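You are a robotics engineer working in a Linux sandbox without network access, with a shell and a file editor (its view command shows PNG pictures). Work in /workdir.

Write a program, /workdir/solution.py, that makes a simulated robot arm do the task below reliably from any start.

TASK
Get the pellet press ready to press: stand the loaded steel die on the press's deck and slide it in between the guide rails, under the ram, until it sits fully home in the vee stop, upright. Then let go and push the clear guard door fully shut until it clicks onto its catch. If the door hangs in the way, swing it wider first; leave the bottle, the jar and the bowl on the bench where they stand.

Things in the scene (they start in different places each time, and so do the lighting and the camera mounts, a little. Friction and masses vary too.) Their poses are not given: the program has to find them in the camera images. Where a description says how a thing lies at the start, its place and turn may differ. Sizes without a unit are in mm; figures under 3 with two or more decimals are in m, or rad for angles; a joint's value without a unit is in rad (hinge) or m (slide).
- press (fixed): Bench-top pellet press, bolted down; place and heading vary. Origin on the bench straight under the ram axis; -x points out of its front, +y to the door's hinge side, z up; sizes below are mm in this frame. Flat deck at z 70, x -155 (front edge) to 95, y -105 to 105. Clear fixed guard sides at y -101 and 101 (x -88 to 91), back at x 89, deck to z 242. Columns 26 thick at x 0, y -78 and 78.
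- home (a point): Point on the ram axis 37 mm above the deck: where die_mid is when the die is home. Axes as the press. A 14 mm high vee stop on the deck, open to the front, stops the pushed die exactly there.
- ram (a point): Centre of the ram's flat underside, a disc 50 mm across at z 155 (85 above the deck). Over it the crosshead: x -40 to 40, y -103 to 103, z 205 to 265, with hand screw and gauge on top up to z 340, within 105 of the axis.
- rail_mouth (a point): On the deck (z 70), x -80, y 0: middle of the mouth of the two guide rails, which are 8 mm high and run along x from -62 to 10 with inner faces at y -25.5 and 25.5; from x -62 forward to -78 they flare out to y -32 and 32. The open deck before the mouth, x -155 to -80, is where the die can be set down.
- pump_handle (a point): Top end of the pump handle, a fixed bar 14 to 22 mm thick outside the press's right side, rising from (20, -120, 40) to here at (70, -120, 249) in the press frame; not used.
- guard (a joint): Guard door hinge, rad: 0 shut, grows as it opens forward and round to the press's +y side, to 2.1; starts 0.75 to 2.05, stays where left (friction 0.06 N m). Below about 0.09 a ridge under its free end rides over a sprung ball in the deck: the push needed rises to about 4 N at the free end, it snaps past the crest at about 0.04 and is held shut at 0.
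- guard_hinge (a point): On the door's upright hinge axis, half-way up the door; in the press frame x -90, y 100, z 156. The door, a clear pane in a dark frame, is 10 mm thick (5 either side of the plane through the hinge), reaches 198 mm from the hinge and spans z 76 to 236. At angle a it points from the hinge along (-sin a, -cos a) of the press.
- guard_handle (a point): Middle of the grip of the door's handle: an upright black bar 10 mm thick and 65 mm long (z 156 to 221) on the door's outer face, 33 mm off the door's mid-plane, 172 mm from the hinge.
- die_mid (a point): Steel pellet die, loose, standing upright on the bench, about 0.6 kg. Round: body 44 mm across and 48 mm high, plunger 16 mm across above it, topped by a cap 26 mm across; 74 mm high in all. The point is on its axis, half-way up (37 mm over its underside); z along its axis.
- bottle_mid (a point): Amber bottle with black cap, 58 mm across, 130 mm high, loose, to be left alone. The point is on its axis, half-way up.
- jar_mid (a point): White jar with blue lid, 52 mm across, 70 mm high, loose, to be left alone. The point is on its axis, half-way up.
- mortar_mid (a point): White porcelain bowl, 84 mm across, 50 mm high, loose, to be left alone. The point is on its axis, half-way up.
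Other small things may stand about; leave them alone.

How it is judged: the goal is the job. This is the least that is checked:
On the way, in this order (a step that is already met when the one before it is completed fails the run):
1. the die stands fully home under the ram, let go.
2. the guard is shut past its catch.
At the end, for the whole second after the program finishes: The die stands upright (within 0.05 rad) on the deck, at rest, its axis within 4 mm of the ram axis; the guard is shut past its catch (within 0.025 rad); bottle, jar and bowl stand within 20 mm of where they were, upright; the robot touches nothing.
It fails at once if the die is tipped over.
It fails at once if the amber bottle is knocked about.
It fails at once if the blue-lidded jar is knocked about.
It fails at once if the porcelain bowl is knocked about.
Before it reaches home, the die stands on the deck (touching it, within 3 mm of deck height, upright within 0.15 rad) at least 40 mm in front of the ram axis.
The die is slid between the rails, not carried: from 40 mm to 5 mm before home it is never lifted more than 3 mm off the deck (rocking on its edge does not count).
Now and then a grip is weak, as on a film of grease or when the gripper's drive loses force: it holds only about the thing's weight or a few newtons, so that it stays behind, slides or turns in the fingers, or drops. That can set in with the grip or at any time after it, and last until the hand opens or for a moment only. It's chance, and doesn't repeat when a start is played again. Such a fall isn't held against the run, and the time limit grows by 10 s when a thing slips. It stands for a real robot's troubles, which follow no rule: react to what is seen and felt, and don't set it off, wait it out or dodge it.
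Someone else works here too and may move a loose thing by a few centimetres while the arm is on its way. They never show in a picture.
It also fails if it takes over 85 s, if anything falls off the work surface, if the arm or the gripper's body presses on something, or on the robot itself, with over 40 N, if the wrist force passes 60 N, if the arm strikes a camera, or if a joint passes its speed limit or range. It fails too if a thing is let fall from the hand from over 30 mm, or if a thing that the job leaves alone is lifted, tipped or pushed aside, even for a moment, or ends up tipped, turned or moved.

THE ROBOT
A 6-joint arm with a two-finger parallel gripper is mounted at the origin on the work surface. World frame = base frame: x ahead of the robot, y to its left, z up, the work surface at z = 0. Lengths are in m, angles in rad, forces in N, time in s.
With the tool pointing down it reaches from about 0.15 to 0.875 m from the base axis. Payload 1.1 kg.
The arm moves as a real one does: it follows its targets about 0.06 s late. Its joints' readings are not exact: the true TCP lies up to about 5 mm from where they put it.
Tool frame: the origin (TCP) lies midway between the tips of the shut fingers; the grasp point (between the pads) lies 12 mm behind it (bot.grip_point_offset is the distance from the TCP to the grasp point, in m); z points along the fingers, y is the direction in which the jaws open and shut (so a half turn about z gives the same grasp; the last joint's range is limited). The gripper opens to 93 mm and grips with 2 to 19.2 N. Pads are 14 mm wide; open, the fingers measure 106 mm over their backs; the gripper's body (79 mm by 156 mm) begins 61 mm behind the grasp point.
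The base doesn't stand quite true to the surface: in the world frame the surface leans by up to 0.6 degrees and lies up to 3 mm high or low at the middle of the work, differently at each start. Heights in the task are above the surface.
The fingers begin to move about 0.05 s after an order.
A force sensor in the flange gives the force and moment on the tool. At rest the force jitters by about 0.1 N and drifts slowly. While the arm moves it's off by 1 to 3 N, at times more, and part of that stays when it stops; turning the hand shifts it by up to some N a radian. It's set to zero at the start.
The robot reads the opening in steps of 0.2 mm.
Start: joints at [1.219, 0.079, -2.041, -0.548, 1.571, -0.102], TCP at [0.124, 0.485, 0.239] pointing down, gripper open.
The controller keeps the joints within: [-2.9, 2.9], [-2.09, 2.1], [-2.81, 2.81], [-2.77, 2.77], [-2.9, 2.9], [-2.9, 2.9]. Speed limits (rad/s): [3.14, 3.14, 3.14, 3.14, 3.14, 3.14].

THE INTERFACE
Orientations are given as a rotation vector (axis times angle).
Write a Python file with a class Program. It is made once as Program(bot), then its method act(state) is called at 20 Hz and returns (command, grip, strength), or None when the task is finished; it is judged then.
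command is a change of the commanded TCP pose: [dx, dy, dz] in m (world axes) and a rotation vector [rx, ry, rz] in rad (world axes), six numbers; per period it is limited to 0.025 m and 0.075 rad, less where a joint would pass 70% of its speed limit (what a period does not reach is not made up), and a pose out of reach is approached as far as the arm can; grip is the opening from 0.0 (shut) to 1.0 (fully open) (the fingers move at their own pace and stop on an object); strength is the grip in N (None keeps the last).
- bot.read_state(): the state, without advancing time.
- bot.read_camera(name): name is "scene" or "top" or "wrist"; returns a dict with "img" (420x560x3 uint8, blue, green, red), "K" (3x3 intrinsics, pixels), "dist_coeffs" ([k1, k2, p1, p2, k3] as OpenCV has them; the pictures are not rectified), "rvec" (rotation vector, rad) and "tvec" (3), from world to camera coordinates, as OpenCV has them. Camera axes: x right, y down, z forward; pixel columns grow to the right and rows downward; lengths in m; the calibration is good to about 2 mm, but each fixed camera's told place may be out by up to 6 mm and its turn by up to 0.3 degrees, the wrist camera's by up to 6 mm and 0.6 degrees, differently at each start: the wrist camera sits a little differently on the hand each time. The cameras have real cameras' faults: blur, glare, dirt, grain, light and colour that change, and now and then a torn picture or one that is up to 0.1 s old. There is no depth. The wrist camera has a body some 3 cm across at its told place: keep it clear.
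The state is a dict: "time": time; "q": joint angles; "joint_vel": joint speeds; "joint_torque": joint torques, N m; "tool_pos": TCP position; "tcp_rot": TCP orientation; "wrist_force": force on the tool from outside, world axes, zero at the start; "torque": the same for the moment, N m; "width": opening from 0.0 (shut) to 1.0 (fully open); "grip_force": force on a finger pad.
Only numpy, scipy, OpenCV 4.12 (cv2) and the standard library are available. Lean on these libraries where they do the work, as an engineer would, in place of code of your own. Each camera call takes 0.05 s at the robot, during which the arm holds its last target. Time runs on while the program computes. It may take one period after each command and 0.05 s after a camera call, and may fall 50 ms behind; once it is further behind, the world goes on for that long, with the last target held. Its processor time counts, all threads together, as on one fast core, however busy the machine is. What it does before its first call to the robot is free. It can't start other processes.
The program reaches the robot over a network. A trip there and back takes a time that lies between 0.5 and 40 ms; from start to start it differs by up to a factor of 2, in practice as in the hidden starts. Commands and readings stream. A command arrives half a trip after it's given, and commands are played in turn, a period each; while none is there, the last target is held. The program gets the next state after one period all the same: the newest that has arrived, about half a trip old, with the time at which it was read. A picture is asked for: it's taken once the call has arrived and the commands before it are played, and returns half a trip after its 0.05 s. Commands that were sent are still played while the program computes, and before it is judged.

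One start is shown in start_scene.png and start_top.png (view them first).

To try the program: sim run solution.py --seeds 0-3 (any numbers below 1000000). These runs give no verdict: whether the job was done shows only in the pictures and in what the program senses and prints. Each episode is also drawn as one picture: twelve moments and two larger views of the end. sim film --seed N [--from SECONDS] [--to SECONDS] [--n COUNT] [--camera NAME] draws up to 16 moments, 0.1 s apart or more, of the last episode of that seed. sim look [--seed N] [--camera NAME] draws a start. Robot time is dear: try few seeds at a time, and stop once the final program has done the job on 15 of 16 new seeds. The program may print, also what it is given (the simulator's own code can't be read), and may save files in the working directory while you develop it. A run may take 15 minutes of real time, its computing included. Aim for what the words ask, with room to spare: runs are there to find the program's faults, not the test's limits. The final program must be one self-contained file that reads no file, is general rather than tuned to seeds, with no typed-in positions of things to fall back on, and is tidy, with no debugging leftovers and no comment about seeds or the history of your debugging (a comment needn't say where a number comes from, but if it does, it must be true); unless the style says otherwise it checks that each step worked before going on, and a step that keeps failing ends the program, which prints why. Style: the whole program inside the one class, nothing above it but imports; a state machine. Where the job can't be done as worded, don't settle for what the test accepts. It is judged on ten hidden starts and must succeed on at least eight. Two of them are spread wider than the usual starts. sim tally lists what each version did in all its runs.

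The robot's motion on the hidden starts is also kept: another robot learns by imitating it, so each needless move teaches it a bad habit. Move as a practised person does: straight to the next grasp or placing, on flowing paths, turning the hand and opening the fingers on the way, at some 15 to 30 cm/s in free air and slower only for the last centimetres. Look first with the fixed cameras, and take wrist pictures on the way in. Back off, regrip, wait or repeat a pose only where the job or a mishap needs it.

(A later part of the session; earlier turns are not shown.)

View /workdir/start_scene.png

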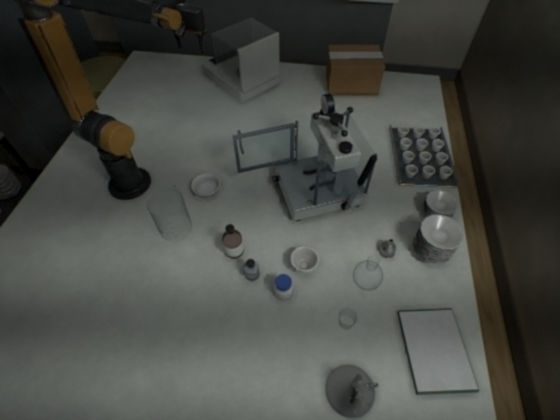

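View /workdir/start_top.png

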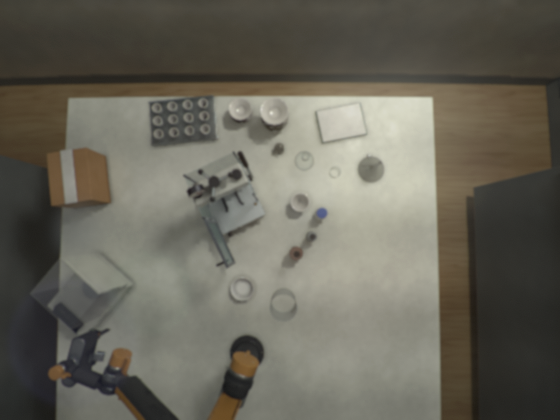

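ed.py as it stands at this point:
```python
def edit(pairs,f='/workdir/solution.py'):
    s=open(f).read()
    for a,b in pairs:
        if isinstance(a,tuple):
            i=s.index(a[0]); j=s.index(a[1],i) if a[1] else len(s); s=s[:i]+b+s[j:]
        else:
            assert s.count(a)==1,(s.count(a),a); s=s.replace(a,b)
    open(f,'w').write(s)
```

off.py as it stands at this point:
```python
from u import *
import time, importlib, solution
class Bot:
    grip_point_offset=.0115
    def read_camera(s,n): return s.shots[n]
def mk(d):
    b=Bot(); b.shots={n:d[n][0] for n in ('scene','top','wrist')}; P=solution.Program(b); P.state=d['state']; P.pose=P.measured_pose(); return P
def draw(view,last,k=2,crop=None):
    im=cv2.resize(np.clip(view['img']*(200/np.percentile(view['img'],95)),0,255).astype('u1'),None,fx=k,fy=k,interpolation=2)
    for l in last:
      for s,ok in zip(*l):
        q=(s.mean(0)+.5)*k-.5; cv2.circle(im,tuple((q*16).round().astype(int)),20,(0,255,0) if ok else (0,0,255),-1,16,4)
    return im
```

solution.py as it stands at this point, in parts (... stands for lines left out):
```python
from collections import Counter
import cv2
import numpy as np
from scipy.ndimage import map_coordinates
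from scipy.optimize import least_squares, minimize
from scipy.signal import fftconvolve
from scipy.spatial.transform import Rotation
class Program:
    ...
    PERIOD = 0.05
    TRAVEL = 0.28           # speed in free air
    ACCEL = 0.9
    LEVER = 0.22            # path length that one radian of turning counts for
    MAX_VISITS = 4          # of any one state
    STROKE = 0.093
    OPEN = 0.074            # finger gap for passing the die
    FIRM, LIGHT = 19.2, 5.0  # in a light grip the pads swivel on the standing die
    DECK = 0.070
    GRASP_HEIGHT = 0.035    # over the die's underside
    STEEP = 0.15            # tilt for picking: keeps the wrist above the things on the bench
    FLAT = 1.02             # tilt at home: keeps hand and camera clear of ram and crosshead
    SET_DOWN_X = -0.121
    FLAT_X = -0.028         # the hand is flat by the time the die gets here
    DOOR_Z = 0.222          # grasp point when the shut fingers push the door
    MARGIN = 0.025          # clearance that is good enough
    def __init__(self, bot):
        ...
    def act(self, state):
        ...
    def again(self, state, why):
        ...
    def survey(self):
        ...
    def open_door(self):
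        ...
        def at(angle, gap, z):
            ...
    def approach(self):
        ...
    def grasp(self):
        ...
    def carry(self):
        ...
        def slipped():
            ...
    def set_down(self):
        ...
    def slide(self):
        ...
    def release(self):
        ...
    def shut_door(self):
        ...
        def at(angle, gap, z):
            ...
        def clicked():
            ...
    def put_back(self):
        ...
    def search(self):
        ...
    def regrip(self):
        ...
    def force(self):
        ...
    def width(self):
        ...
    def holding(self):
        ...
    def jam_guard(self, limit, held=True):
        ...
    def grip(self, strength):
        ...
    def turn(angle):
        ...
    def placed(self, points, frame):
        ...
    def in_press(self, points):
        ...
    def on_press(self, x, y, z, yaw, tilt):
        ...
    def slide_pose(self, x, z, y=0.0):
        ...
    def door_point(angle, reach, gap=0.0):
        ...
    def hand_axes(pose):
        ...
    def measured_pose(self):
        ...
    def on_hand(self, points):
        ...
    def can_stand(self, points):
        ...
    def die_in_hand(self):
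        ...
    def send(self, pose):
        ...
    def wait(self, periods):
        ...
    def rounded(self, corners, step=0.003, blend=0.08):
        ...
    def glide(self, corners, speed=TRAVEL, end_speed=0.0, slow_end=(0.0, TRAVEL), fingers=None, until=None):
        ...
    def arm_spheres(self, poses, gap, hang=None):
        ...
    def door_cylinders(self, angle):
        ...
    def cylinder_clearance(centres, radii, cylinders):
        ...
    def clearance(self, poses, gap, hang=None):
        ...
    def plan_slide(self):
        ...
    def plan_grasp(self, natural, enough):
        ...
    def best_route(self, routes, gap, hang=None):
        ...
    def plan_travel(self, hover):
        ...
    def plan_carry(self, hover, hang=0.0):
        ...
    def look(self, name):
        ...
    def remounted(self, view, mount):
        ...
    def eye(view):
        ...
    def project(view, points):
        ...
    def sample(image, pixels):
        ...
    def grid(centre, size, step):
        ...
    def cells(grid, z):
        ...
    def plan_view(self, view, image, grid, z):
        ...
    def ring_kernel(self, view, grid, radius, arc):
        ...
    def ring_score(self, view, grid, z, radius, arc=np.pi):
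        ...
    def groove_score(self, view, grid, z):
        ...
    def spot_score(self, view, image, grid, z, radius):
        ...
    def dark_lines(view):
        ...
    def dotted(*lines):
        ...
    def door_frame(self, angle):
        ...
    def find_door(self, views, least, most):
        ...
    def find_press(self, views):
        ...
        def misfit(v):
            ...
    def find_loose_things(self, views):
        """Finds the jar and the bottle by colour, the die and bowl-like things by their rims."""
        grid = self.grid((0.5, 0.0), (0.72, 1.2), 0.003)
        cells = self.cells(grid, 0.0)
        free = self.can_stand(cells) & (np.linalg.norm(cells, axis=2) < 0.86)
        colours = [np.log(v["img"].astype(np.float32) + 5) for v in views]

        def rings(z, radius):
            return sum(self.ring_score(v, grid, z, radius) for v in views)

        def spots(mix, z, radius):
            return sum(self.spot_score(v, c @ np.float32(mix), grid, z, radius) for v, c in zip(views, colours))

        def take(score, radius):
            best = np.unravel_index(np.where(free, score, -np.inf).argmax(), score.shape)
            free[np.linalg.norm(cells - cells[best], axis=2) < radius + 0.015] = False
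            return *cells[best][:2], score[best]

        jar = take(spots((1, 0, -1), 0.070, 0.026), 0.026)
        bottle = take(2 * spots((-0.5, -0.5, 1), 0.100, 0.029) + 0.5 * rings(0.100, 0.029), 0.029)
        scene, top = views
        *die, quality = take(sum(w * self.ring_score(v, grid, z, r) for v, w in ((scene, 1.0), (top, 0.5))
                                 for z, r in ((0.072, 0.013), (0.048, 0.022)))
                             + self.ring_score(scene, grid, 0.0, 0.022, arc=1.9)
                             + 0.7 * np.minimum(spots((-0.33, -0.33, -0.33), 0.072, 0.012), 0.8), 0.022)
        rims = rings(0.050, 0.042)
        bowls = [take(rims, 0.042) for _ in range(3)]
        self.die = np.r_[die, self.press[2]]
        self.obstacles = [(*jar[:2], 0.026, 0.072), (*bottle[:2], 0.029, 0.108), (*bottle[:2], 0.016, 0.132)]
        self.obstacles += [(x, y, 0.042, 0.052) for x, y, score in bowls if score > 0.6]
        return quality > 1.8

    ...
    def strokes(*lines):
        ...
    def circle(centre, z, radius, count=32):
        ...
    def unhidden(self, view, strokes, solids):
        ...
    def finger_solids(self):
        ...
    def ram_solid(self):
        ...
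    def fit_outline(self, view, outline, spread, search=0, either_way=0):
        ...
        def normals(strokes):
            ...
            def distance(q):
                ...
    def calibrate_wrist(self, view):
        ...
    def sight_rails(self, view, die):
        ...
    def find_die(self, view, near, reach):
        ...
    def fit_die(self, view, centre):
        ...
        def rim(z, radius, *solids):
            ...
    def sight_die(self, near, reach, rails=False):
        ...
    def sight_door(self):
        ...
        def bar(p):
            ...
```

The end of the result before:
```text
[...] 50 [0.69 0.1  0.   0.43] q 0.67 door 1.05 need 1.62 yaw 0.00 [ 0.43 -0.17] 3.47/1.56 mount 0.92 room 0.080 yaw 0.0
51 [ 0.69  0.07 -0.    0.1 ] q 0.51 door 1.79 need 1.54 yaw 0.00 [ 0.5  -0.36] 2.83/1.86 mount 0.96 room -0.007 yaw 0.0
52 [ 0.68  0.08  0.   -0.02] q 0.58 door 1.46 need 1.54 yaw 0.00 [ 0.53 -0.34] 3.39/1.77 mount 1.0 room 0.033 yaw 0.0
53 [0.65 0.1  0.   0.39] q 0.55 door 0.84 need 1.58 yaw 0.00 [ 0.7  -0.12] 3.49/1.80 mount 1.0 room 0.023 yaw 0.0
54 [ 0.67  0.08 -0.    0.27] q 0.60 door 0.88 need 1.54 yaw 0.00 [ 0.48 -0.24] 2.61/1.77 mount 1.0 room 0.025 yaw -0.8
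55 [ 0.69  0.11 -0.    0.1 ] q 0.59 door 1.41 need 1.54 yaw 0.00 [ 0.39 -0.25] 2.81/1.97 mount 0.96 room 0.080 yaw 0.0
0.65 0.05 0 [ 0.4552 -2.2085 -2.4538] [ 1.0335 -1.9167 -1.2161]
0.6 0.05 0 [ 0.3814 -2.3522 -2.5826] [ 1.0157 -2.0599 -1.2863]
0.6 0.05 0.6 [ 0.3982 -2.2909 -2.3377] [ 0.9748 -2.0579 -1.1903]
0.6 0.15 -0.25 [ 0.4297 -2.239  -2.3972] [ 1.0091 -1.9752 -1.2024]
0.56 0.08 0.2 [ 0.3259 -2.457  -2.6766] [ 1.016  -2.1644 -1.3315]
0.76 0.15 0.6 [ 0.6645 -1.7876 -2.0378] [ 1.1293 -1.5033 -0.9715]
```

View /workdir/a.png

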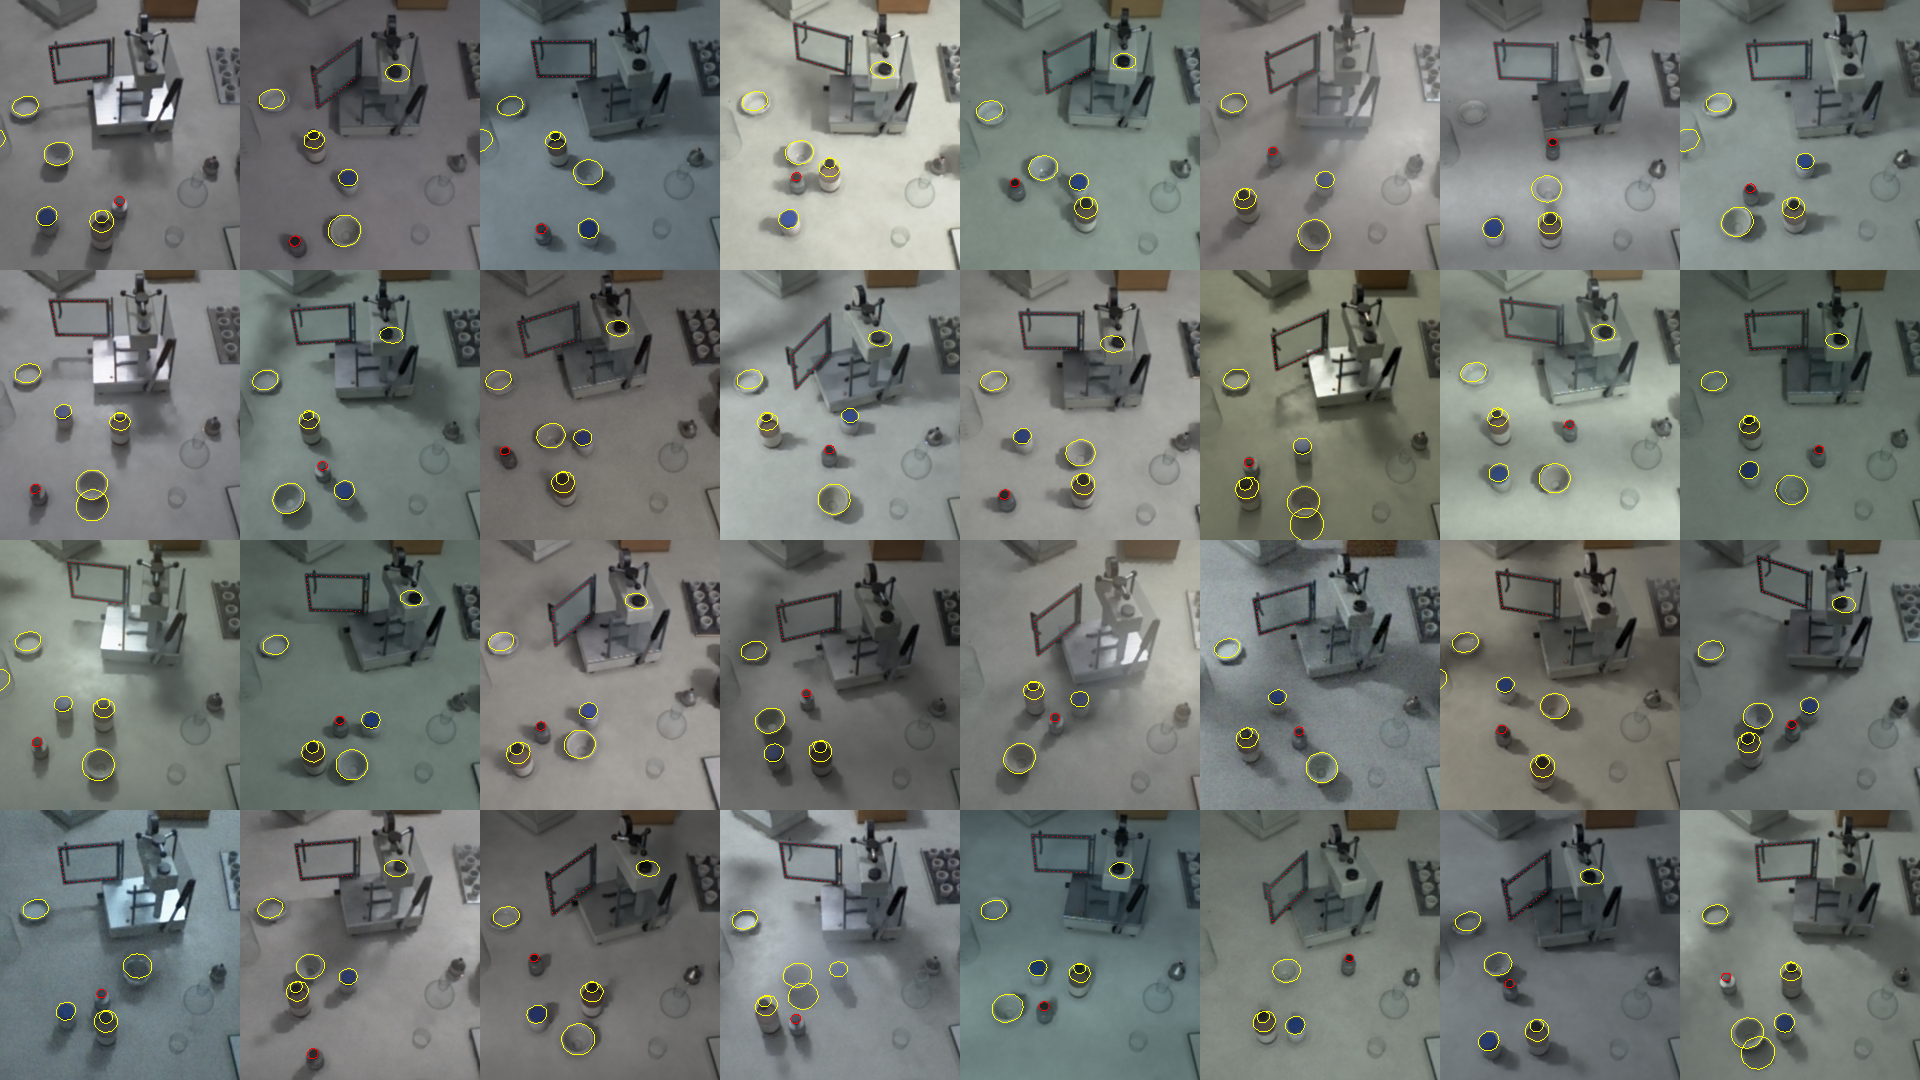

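```bash
cd /workdir; cat > e8.py <<'E'
from ed import edit
edit([
(("        def take(score, radius):","        jar = take"),'''        def take(score, radius):
            """The best place where a thing of this radius overlaps none that was taken before, and its score."""
            clear = free.copy()
            for centre, other in taken:
                clear &= np.linalg.norm(cells - centre, axis=2) > radius + other + 0.005
            best = np.unravel_index(np.where(clear, score, -np.inf).argmax(), score.shape)
            taken.append((cells[best], radius))
            return *cells[best][:2], score[best]

'''),
("        colours = [np.log","        taken = []\n        colours = [np.log"),
])
E
python3 e8.py; cat > t9.py <<'E'
from off import *
import io,contextlib
ims=[];acc={}
for s in range(56):
    P=mk(load(s)); V=[P.look('scene'),P.look('top')]; P.find_press(V); P.find_loose_things(V); b=io.StringIO()
    with contextlib.redirect_stdout(b): g,room=P.plan_grasp(P.press[3],.022)
    G=P.grid((.76,-.24),(.2,.24),.002)
    for z in np.arange(0,.16,.01):
        for r in (.012,.016,.025,.04): acc[round(z,2),r]=acc.get((round(z,2),r),0)+sum(P.ring_score(v,G,z,r) for v in V)/56 if s<56 else 0
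    sp=P.arm_spheres(g[None],.074)
    c=[P.cylinder_clearance(*sp,[o])[0] for o in [(.755,-.25,.016,.13),(.755,-.25,.04,.03),(.8,-.14,.025,.08),(.228,-.16,.05,.145)]]
    if min(c)<.035 or room<.015: print(s,P.die.round(3),'yaw %.1f room %.3f'%(g[3],room),np.round(c,3))
for k,v in acc.items():
    i,j=np.unravel_index(v.argmax(),v.shape)
    if v.max()>.4: print(k,round(v.max(),2),G[0][i].round(3),G[1][j].round(3))
E
python3 t9.py
```

```text
2 [ 0.466 -0.173  0.002] yaw 0.0 room 0.075 [0.227 0.238 0.261 0.023]
4 [ 0.46  -0.239  0.003] yaw 0.1 room 0.022 [0.22  0.238 0.278 0.03 ]
7 [ 0.466 -0.13   0.   ] yaw 0.1 room 0.058 [0.245 0.24  0.261 0.021]
11 [ 0.394 -0.308 -0.004] yaw 0.0 room 0.035 [0.285 0.292 0.359 0.026]
13 [ 0.501 -0.092 -0.   ] yaw 0.1 room 0.051 [0.225 0.217 0.234 0.031]
14 [ 0.654 -0.248 -0.002] yaw -0.5 room 0.007 [0.04  0.041 0.087 0.169]
16 [ 0.676 -0.236 -0.001] yaw 0.1 room 0.033 [0.032 0.03  0.092 0.188]
17 [ 0.43  -0.284 -0.003] yaw -0.1 room 0.023 [0.247 0.259 0.321 0.022]
28 [ 0.42  -0.26  -0.001] yaw 0.1 room 0.025 [0.256 0.267 0.319 0.026]
29 [ 0.468 -0.194 -0.004] yaw 0.1 room 0.070 [0.218 0.228 0.259 0.019]
34 [ 0.36  -0.268  0.   ] yaw 0.3 room 0.085 [0.319 0.324 0.378 0.032]
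37 [ 0.42  -0.308 -0.005] yaw -0.8 room 0.026 [0.254 0.243 0.315 0.019]
50 [ 0.426 -0.166  0.   ] yaw 0.4 room 0.080 [0.264 0.255 0.304 0.027]
51 [ 0.498 -0.358 -0.003] yaw -0.2 room 0.001 [0.204 0.201 0.284 0.091]
54 [ 0.48  -0.239 -0.003] yaw -0.5 room 0.025 [0.198 0.203 0.246 0.024]
55 [ 0.388 -0.248 -0.004] yaw 0.1 room 0.080 [0.289 0.295 0.345 0.022]
```

```bash
cd /workdir; cp solution.py dbg_solution.py; python3 - <<'E'
import re
s=open('solution.py').read()
s='\n'.join(l for l in s.split('\n') if not re.match(r'\s*(print\("(height|felt|door now|home offset|grasp room|route|mount|rails|die|door)"|s2 = score|self\.last =)',l))
open('solution.py','w').write(s)
E
grep -n print solution.py; awk 'length>120{print FILENAME": "FNR" "length}' solution.py; sed -n 1,420p solution.py
```

```text
67:            print("Giving up: the hand ran into something.")
81:            print(f"Giving up: {why}.")
83:        print(f"{self.state['time']:.1f} s: {why}; going to {state.__name__}.")
179:            print("The rails are not seen; they will have to guide the die.")
249:        print(f"Done at {self.state['time']:.1f} s: the die is home and the guard is shut.")
solution.py: 112 121
solution.py: 113 124
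solution.py: 242 124
solution.py: 257 124
solution.py: 343 124
solution.py: 365 121
solution.py: 393 127
solution.py: 435 127
solution.py: 470 129
solution.py: 471 131
solution.py: 588 128
solution.py: 603 125
solution.py: 657 121
solution.py: 667 128
solution.py: 761 121
solution.py: 784 124
solution.py: 804 141
from collections import Counter

import cv2
import numpy as np
from scipy.ndimage import map_coordinates
from scipy.optimize import least_squares, minimize
from scipy.signal import fftconvolve
from scipy.spatial.transform import Rotation


class Program:
    """Loads the die into the pellet press and shuts the guard.

    A state machine: each state is a generator that yields one command per period and returns the next state.

        survey -> [open_door] -> approach -> grasp -> carry -> set_down -> slide -> release -> shut_door

    Mishaps lead through put_back, search or regrip and from there into that chain again.

    A pose is (x, y, z, yaw, tilt): the grasp point, the heading of the hand's camera side, and how far the
    fingers lean from straight down towards that heading. A frame is (x, y, z, heading).
    """

    PERIOD = 0.05
    TRAVEL = 0.28           # speed in free air
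    ACCEL = 0.9
    LEVER = 0.22            # path length that one radian of turning counts for
    MAX_VISITS = 4          # of any one state

    STROKE = 0.093
    OPEN = 0.074            # finger gap for passing the die
    FIRM, LIGHT = 19.2, 5.0  # in a light grip the pads swivel on the standing die

    DECK = 0.070
    GRASP_HEIGHT = 0.035    # over the die's underside
    STEEP = 0.15            # tilt for picking: keeps the wrist above the things on the bench
    FLAT = 1.02             # tilt at home: keeps hand and camera clear of ram and crosshead
    SET_DOWN_X = -0.121
    FLAT_X = -0.028         # the hand is flat by the time the die gets here
    DOOR_Z = 0.222          # grasp point when the shut fingers push the door
    MARGIN = 0.025          # clearance that is good enough

    def __init__(self, bot):
        cv2.setNumThreads(1)
        self.bot = bot
        self.state = None
        self.pose = None                # last commanded
        self.speed = 0.0
        self.opening = self.STROKE
        self.strength = self.FIRM
        self.mount = np.zeros(4)        # wrist camera's shift and roll against its told place
        self.shift = {"scene": 0, "top": 0}  # in pixels, to make the fixed cameras agree
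        self.press = None               # frame
        self.press_from_afar = None     # frame, as the fixed cameras have it
        self.felt_home = False
        self.door = None                # angle
        self.door_needed = None         # least angle that lets the arm by
        self.slide_yaw = 0.0            # the hand's heading in the press's frame
        self.die = None                 # centre of its underside
        self.obstacles = []             # upright cylinders (x, y, radius, top)
        self.visits = Counter()
        self.running = self.survey()

    def act(self, state):
        self.state = state
        if np.linalg.norm(self.force()) > 40:
            print("Giving up: the hand ran into something.")
            return None
        while True:
            try:
                return next(self.running)
            except StopIteration as done:
                if done.value is None:
                    return None
                self.running = done.value()

    def again(self, state, why):
        """Reports a failed step and names the state that mends it, or None once that has been tried enough."""
        self.visits[state.__name__] += 1
        if self.visits[state.__name__] >= self.MAX_VISITS:
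            print(f"Giving up: {why}.")
            return None
        print(f"{self.state['time']:.1f} s: {why}; going to {state.__name__}.")
        return state

    # ------------------------------------------------------------------ states

    def survey(self):
        """Finds everything with the fixed cameras and calibrates the wrist camera on the open fingers."""
        self.pose = self.measured_pose()
        yield self.send(self.pose)
        views = [self.look("scene"), self.look("top")]
        if not self.find_press(views):
            return self.again(self.survey, "the press is not seen")
        if not self.find_loose_things(views):
            return self.again(self.survey, "the die is not seen")
        if not self.calibrate_wrist(self.look("wrist")):
            return self.again(self.survey, "the wrist camera does not show the fingers")
        self.plan_slide()
        return self.open_door if self.door < self.door_needed else self.approach

    def open_door(self):
        """Dips the shut fingers behind the door and swings it wide."""
        wide = self.door_needed + 0.13

        def at(angle, gap, z):
            return self.on_press(*self.door_point(angle, 0.165, -gap), z, 0.25, 0.25)

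        swing = [at(a, 0.012, self.DOOR_Z) for a in np.linspace(self.door, wide, 6)[1:]]
        over = [at(self.door, 0.038, 0.29)]
        if self.pose[2] < 0.28:
            over.insert(0, np.r_[0.6 * self.pose[:2] + 0.4 * over[0][:2], 0.30, 0.6 * self.pose[3:] + 0.4 * over[0][3:]])
        yield from self.glide([*over, at(self.door, 0.038, self.DOOR_Z), *swing], slow_end=(0.04, 0.12), fingers=(0.0, 0.0))
        self.door, _ = self.find_door([self.look("scene"), self.look("top")], self.door - 0.1, 2.15)
        if self.door < self.door_needed:
            yield from self.glide([at(wide, 0.03, 0.29)])
            return self.again(self.open_door, "the door is still in the way")
        return self.approach

    def approach(self):
        """Travels to just above the die and finds it exactly with the wrist camera."""
        hover = self.plan_grasp(self.press[3], 0.022)[0] + [0, 0, 0.075, 0, 0]
        yield from self.glide(self.plan_travel(hover), end_speed=0.08, fingers=(0.1, self.OPEN))
        if not self.sight_die(self.die, 0.06):
            return self.again(self.search, "the die is not where it was seen")
        return self.grasp

    def grasp(self):
        """Comes down around the die's body, grips it and lifts it off."""
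        target, room = self.plan_grasp(self.pose[3], 0.012)
        if room < -0.012:
            return self.again(self.search, "there is no room for the hand at the die")
        above = np.r_[target[:2], self.pose[2], target[3:]]
        if np.linalg.norm((target - self.pose)[:2]) < 0.012 and abs(target[3] - self.pose[3]) < 0.1:
            above[2] = target[2] + 0.035
        free = self.force()
        if (yield from self.glide([above, target], speed=0.14, until=lambda: self.force()[2] - free[2] > 10)):
            yield from self.glide([self.pose + [0, 0, 0.06, 0, 0]])
            return self.again(self.search, "a finger came down on something")
        yield from self.grip(self.FIRM)
        if not self.holding():
            return self.again(self.put_back, "the fingers did not close on the die's body")
        return self.carry

    def carry(self):
        """Takes the die to above the deck and lines it up with the rails by the wrist camera."""
        hover = self.slide_pose(self.SET_DOWN_X - 0.012, self.DECK + self.GRASP_HEIGHT + 0.032, -0.004)
        route = self.plan_carry(hover)

        def slipped():
            return not self.holding()

        yield from self.glide([self.pose + [0, 0, 0.03, 0, 0]], speed=0.14, end_speed=0.14, until=slipped)
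        if (yield from self.glide(route, end_speed=0.05, until=slipped)):
            yield from self.wait(4)
            if np.linalg.norm(self.pose[:2] - self.die[:2]) < 0.02:
                return self.again(self.put_back, "the die slipped while being lifted")
            if self.width() > 0.010:
                # Caught by its plunger or cap, it hangs lower.
                hover[2] += 0.035
                yield from self.glide(self.plan_carry(hover, hang=0.04), speed=0.2, until=lambda: self.width() < 0.010)
            if self.width() < 0.010:
                self.die = np.r_[self.measured_pose()[:2], self.die[2]]
                return self.again(self.search, "the die was dropped")
        self.sight_rails(self.look("wrist"), self.die_in_hand())
        return self.set_down

    def set_down(self):
        """Lowers the die until the deck takes its weight, and sights the rails once more, now from rest."""
        stand = self.slide_pose(self.SET_DOWN_X, self.DECK + self.GRASP_HEIGHT)
        loaded = self.force()
        landed = yield from self.glide([stand + [0, 0, 0.016, 0, 0], stand - [0, 0, 0.016, 0, 0]],
                                       speed=0.09 if self.holding() else 0.04, slow_end=(0.023, 0.035), end_speed=0.03,
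                                       until=lambda: self.force()[2] - loaded[2] > 4 or self.width() < 0.010)
        self.die = np.r_[self.measured_pose()[:2], self.press[2] + self.DECK]
        self.strength = self.LIGHT
        yield self.send(np.r_[self.pose[:2], self.measured_pose()[2] - 0.003, self.pose[3:]])
        if not any(self.sight_rails(self.look("wrist"), self.die) for _ in range(3)):
            print("The rails are not seen; they will have to guide the die.")
        if not (landed and self.holding()) or self.in_press(self.pose[:3])[2] > self.DECK + self.GRASP_HEIGHT + 0.005:
            return self.again(self.regrip, "the die slipped in the fingers")
        return self.slide

    def slide(self):
        """Slides the die along the deck into the vee, the hand swivelling flat to pass under the crosshead.

        The hand is held a little low, so that the arm's give keeps the die on the deck whichever way that leans.
        """
        x, y, z = self.in_press(self.pose[:3])
        z = max(z, self.DECK + 0.029)
        if x < self.FLAT_X:
            self.strength = self.LIGHT
            line_up = [self.slide_pose(x + 0.006, z)] if abs(y) > 0.003 else []
            if (yield from self.glide([*line_up, self.slide_pose(self.FLAT_X, z)], speed=0.2, end_speed=0.07,
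                                      until=self.jam_guard(14))):
                self.die = np.r_[self.measured_pose()[:2], self.die[2]]
                return self.again(self.regrip, "the die stuck or slipped on its way in")
        self.strength = self.FIRM
        if x < -0.011:
            yield from self.glide([self.slide_pose(-0.008, z)], speed=0.08, end_speed=0.025)
        inward, sliding = self.turn(self.press[3])[:, 0], self.force()
        stopped = yield from self.glide([self.slide_pose(0.011, z)], speed=0.022, end_speed=0.022,
                                        until=lambda: (sliding - self.force()) @ inward > 5)
        self.felt_home = stopped and self.holding() and -0.002 < self.in_press(self.measured_pose()[:3])[0] < 0.006
        return self.release

    def release(self):
        """Lets go, notes where the door hangs while the fingers open, draws back and checks that the die is home."""
        self.opening = self.OPEN
        yield self.send(self.pose - np.r_[0.002 * self.turn(self.press[3])[:, 0], 0, 0])
        door, quality = self.find_door([self.look("scene"), self.look("top")], self.door - 0.2, self.door + 0.3)
        if quality > 0.15:
            self.door = door
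        yield from self.glide([self.slide_pose(-0.060, self.DECK + 0.046)], speed=0.2, end_speed=0.08)
        self.die = self.placed(np.array([0, 0, self.DECK]), self.press)
        press_from_rest = self.press
        seen = self.sight_die(self.die, 0.04, rails=True)
        miss = np.hypot(*self.in_press(self.die)[:2])
        self.press = press_from_rest
        if miss < 0.003 if seen else self.felt_home:
            return self.shut_door
        return self.again(self.regrip, "the die is not home")

    def shut_door(self):
        """Reaches over the door, sweeps it shut and pushes it over its catch until it clicks and meets its stop."""
        def at(angle, gap, z):
            return self.on_press(*self.door_point(angle, 0.132, gap), z, -angle / 3, 0.6 - 0.2 * angle)

        path = [at(self.door, 0.040, self.DOOR_Z)]
        if self.door > 0.3:
            path[:0] = [self.on_press(-0.135, 0, 0.19, 0, 0.5), at(self.door, -0.045, 0.29), at(self.door, 0.042, 0.29)]
        path += [at(a, 0.013, self.DOOR_Z) for a in np.linspace(self.door, min(self.door, 0.12), 10)[1:]]
        yield from self.glide(path, end_speed=0.04, fingers=(0.1, 0.0))
        inward, free, pushes = self.turn(self.press[3])[:, 0], self.force(), [0.0]

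        def clicked():
            pushes.append((free - self.force()) @ inward)
            return pushes[-1] > 14 or (max(pushes) > 3.5 and pushes[-1] < 0.3 * max(pushes))

        yield from self.glide([at(0, 0.004, self.DOOR_Z)], speed=0.035, end_speed=0.03, until=clicked)
        if pushes[-1] < 4:
            yield from self.glide([at(0, 0.004, self.DOOR_Z)], speed=0.02, until=lambda: (free - self.force()) @ inward > 3)
        yield from self.glide([at(0, 0.045, self.DOOR_Z + 0.02)], speed=0.2)
        self.door = self.sight_door()
        if self.door is None:
            self.door, _ = self.find_door([self.look("scene"), self.look("top")], 0.0, 2.15)
        if self.door > 0.03:
            return self.again(self.shut_door, "the door is not on its catch")
        print(f"Done at {self.state['time']:.1f} s: the die is home and the guard is shut.")
        return None

    def put_back(self):
        """After a bad grip over the die's place: lowers whatever is held, opens and rises for a new look."""
        loaded = self.force()
        if self.width() > 0.010:
            down = np.r_[self.die[:2], self.die[2] + self.GRASP_HEIGHT, self.pose[3:]]
            yield from self.glide([down], speed=0.04, until=lambda: self.force()[2] - loaded[2] > 7 or self.width() < 0.010)
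        self.opening = self.OPEN
        yield from self.wait(5)
        return self.approach

    def search(self):
        """Looks for the die from higher up, around where it was last known, on the bench and on the deck."""
        self.opening = self.OPEN
        x, y, _ = self.in_press(self.pose[:3])
        if x > -0.15 and abs(y) < 0.1:
            yield from self.glide([self.slide_pose(-0.15, 0.19, min(y, 0.0))])
        else:
            yield from self.glide([np.r_[self.pose[:2], max(self.pose[2], 0.19), self.pose[3:]]])
        yield from self.wait(2)
        near = self.die[:2]
        if self.sight_die(np.r_[near, self.press[2]], 0.14):
            return self.approach
        if self.sight_die(np.r_[near, self.press[2] + self.DECK], 0.14):
            return self.regrip
        return self.again(self.search, "no upright die is seen")

    def regrip(self):
        """Takes hold of the die anew where it stands on the deck."""
        self.opening = self.OPEN
        yield from self.wait(3)
        x, y, z = self.in_press(self.pose[:3])
        if x > -0.05:
            x, z = -0.060, self.DECK + 0.046
            yield from self.glide([self.slide_pose(x, z, y)], speed=0.2)
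        if not self.sight_die(self.die, 0.07, rails=True):
            return self.again(self.search, "the die is not seen on the deck")
        die_x, die_y, _ = self.in_press(self.die)
        path = [self.slide_pose(die_x, self.DECK + self.GRASP_HEIGHT, die_y)]
        if abs(die_y - y) > 0.008 or z > self.DECK + 0.1:
            path.insert(0, self.slide_pose(min(x, die_x), min(z, self.DECK + 0.1), die_y))
        yield from self.glide(path, speed=0.15, until=self.jam_guard(12, held=False))
        yield from self.grip(self.LIGHT)
        if not self.holding():
            return self.again(self.regrip, "the fingers did not close on the die's body")
        yield self.send(self.pose - [0, 0, 0.002, 0, 0])
        return self.slide

    # ------------------------------------------------------------------ touch

    def force(self):
        return np.array(self.state["wrist_force"])

    def width(self):
        return self.state["width"] * self.STROKE

    def holding(self):
        """Whether the fingers are on the die's body."""
        return 0.040 < self.width() < 0.047

    def jam_guard(self, limit, held=True):
        start = self.force()
        return lambda: np.linalg.norm(self.force() - start) > limit or (held and not self.holding())

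    def grip(self, strength):
        """Shuts the fingers and waits until they have come to rest."""
        self.opening, self.strength = 0.0, strength
        for tick in range(16):
            before = self.width()
            yield self.send(self.pose)
            if tick > 2 and self.width() < 0.05 and abs(self.width() - before) < 0.0005:
                return

    # ------------------------------------------------------------------ geometry

    @staticmethod
    def turn(angle):
        c, s = np.cos(angle), np.sin(angle)
        return np.array([[c, -s, 0], [s, c, 0], [0, 0, 1]])

    def placed(self, points, frame):
        return points @ self.turn(frame[3]).T + frame[:3]

    def in_press(self, points):
        return (points - self.press[:3]) @ self.turn(self.press[3])

    def on_press(self, x, y, z, yaw, tilt):
        """A pose given in the press's frame, in the world."""
        return np.r_[self.placed(np.array([x, y, z]), self.press), self.press[3] + yaw, tilt]

    def slide_pose(self, x, z, y=0.0):
        """The pose at x over the deck: the deeper in the press, the flatter the hand."""
        return self.on_press(x, y, z, self.slide_yaw, np.interp(x, [self.SET_DOWN_X, self.FLAT_X], [self.STEEP, self.FLAT]))

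    @staticmethod
    def door_point(angle, reach, gap=0.0):
        """Press x, y of the point at reach from the hinge and gap outside the door's mid-plane."""
        s, c = np.sin(angle), np.cos(angle)
        return -0.090 - reach * s - gap * c, 0.100 - reach * c + gap * s

    @staticmethod
    def hand_axes(pose):
        return Rotation.from_euler("ZY", pose[..., 3:] * [1, -1]).as_matrix() * [1, -1, -1]

    def measured_pose(self):
        axes = Rotation.from_rotvec(self.state["tcp_rot"]).as_matrix()
        point = self.state["tool_pos"] - self.bot.grip_point_offset * axes[:, 2]
        return np.r_[point, np.arctan2(axes[0, 1], -axes[1, 1]), np.arctan2(axes[2, 0], -axes[2, 2])]

    def on_hand(self, points):
        """Points of the tool frame, in the world."""
        return points @ Rotation.from_rotvec(self.state["tcp_rot"]).as_matrix().T + self.state["tool_pos"]

    def can_stand(self, points):
        """Where the die's underside could be: on the bench clear of the press, on the open deck or between the rails."""
        x, y, z = np.moveaxis(self.in_press(points), -1, 0)
        on_deck = (x > -0.155) & (x < 0.008) & (np.abs(y) < np.where(x > -0.06, 0.009, 0.08))
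        return np.where(z > self.DECK / 2, on_deck, (np.abs(x + 0.03) > 0.145) | (np.abs(y) > 0.125))

    def die_in_hand(self):
        return self.measured_pose()[:3] - [0, 0, self.GRASP_HEIGHT]

    # ------------------------------------------------------------------ motion

    def send(self, pose):
        old, new = self.hand_axes(self.pose), self.hand_axes(pose)
        shift = pose[:3] - self.pose[:3] + self.bot.grip_point_offset * (new[:, 2] - old[:, 2])
        self.pose = pose
        return np.r_[shift, Rotation.from_matrix(new @ old.T).as_rotvec()], self.opening / self.STROKE, self.strength

    def wait(self, periods):
        self.speed = 0.0
        for _ in range(periods):
            yield self.send(self.pose)

    def rounded(self, corners, step=0.003, blend=0.08):
        """Arc lengths and evenly spaced poses along the path from the present pose, its corners rounded."""
        scale = np.array([1, 1, 1, self.LEVER, self.LEVER])
        corners = np.array([self.pose, *corners]) * scale
        t = np.linspace(0, 1, 16)[:, None]
        points = [corners[:1]]
        for before, corner, after in zip(corners, corners[1:], corners[2:]):
            a, b = (corner + leg * min(0.5, blend / (np.linalg.norm(leg) + 1e-9)) for leg in (before - corner, after - corner))
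            points.append((1 - t) ** 2 * a + 2 * t * (1 - t) * corner + t ** 2 * b)
        points = np.vstack(points + [corners[-1:]])
        along = np.r_[0, np.cumsum(np.linalg.norm(np.diff(points, axis=0), axis=1))]
        even = np.linspace(0, along[-1], int(along[-1] / step) + 3)
        return even, np.column_stack([np.interp(even, along, c) for c in points.T]) / scale

    def glide(self, corners, speed=TRAVEL, end_speed=0.0, slow_end=(0.0, TRAVEL), fingers=None, until=None):
        """Follows a rounded path through the corners. Returns True if until() stopped it on the way.

        slow_end is (length, speed) of the last stretch; fingers is (length, gap): the gap is set after that length.
        """
        along, path = self.rounded(corners)
        bend = np.linalg.norm(np.diff(path[:, :3], 2, axis=0), axis=1) / max(along[1], 1e-6) ** 2
        limit = np.r_[speed, np.minimum(speed, np.sqrt(1.5 * self.ACCEL / (bend + 1e-6))), end_speed]
        limit = np.minimum(limit, np.where(along > along[-1] - slow_end[0], slow_end[1], speed))
        braking = 2 * self.ACCEL * along
        limit = np.sqrt(np.maximum(np.minimum.accumulate((limit ** 2 + braking)[::-1])[::-1] - braking, 0))
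        done = 0.0
        while done < along[-1]:
            if until and until():
                self.speed = 0.0
                return True
            allowed = np.interp(done + 0.5 * self.speed * self.PERIOD, along, limit)
            self.speed = max(min(self.speed + self.ACCEL * self.PERIOD, allowed), 0.02)
            done += self.speed * self.PERIOD
            if end_speed and done >= along[-1]:
                break   # the next move carries on from here without a short step
```

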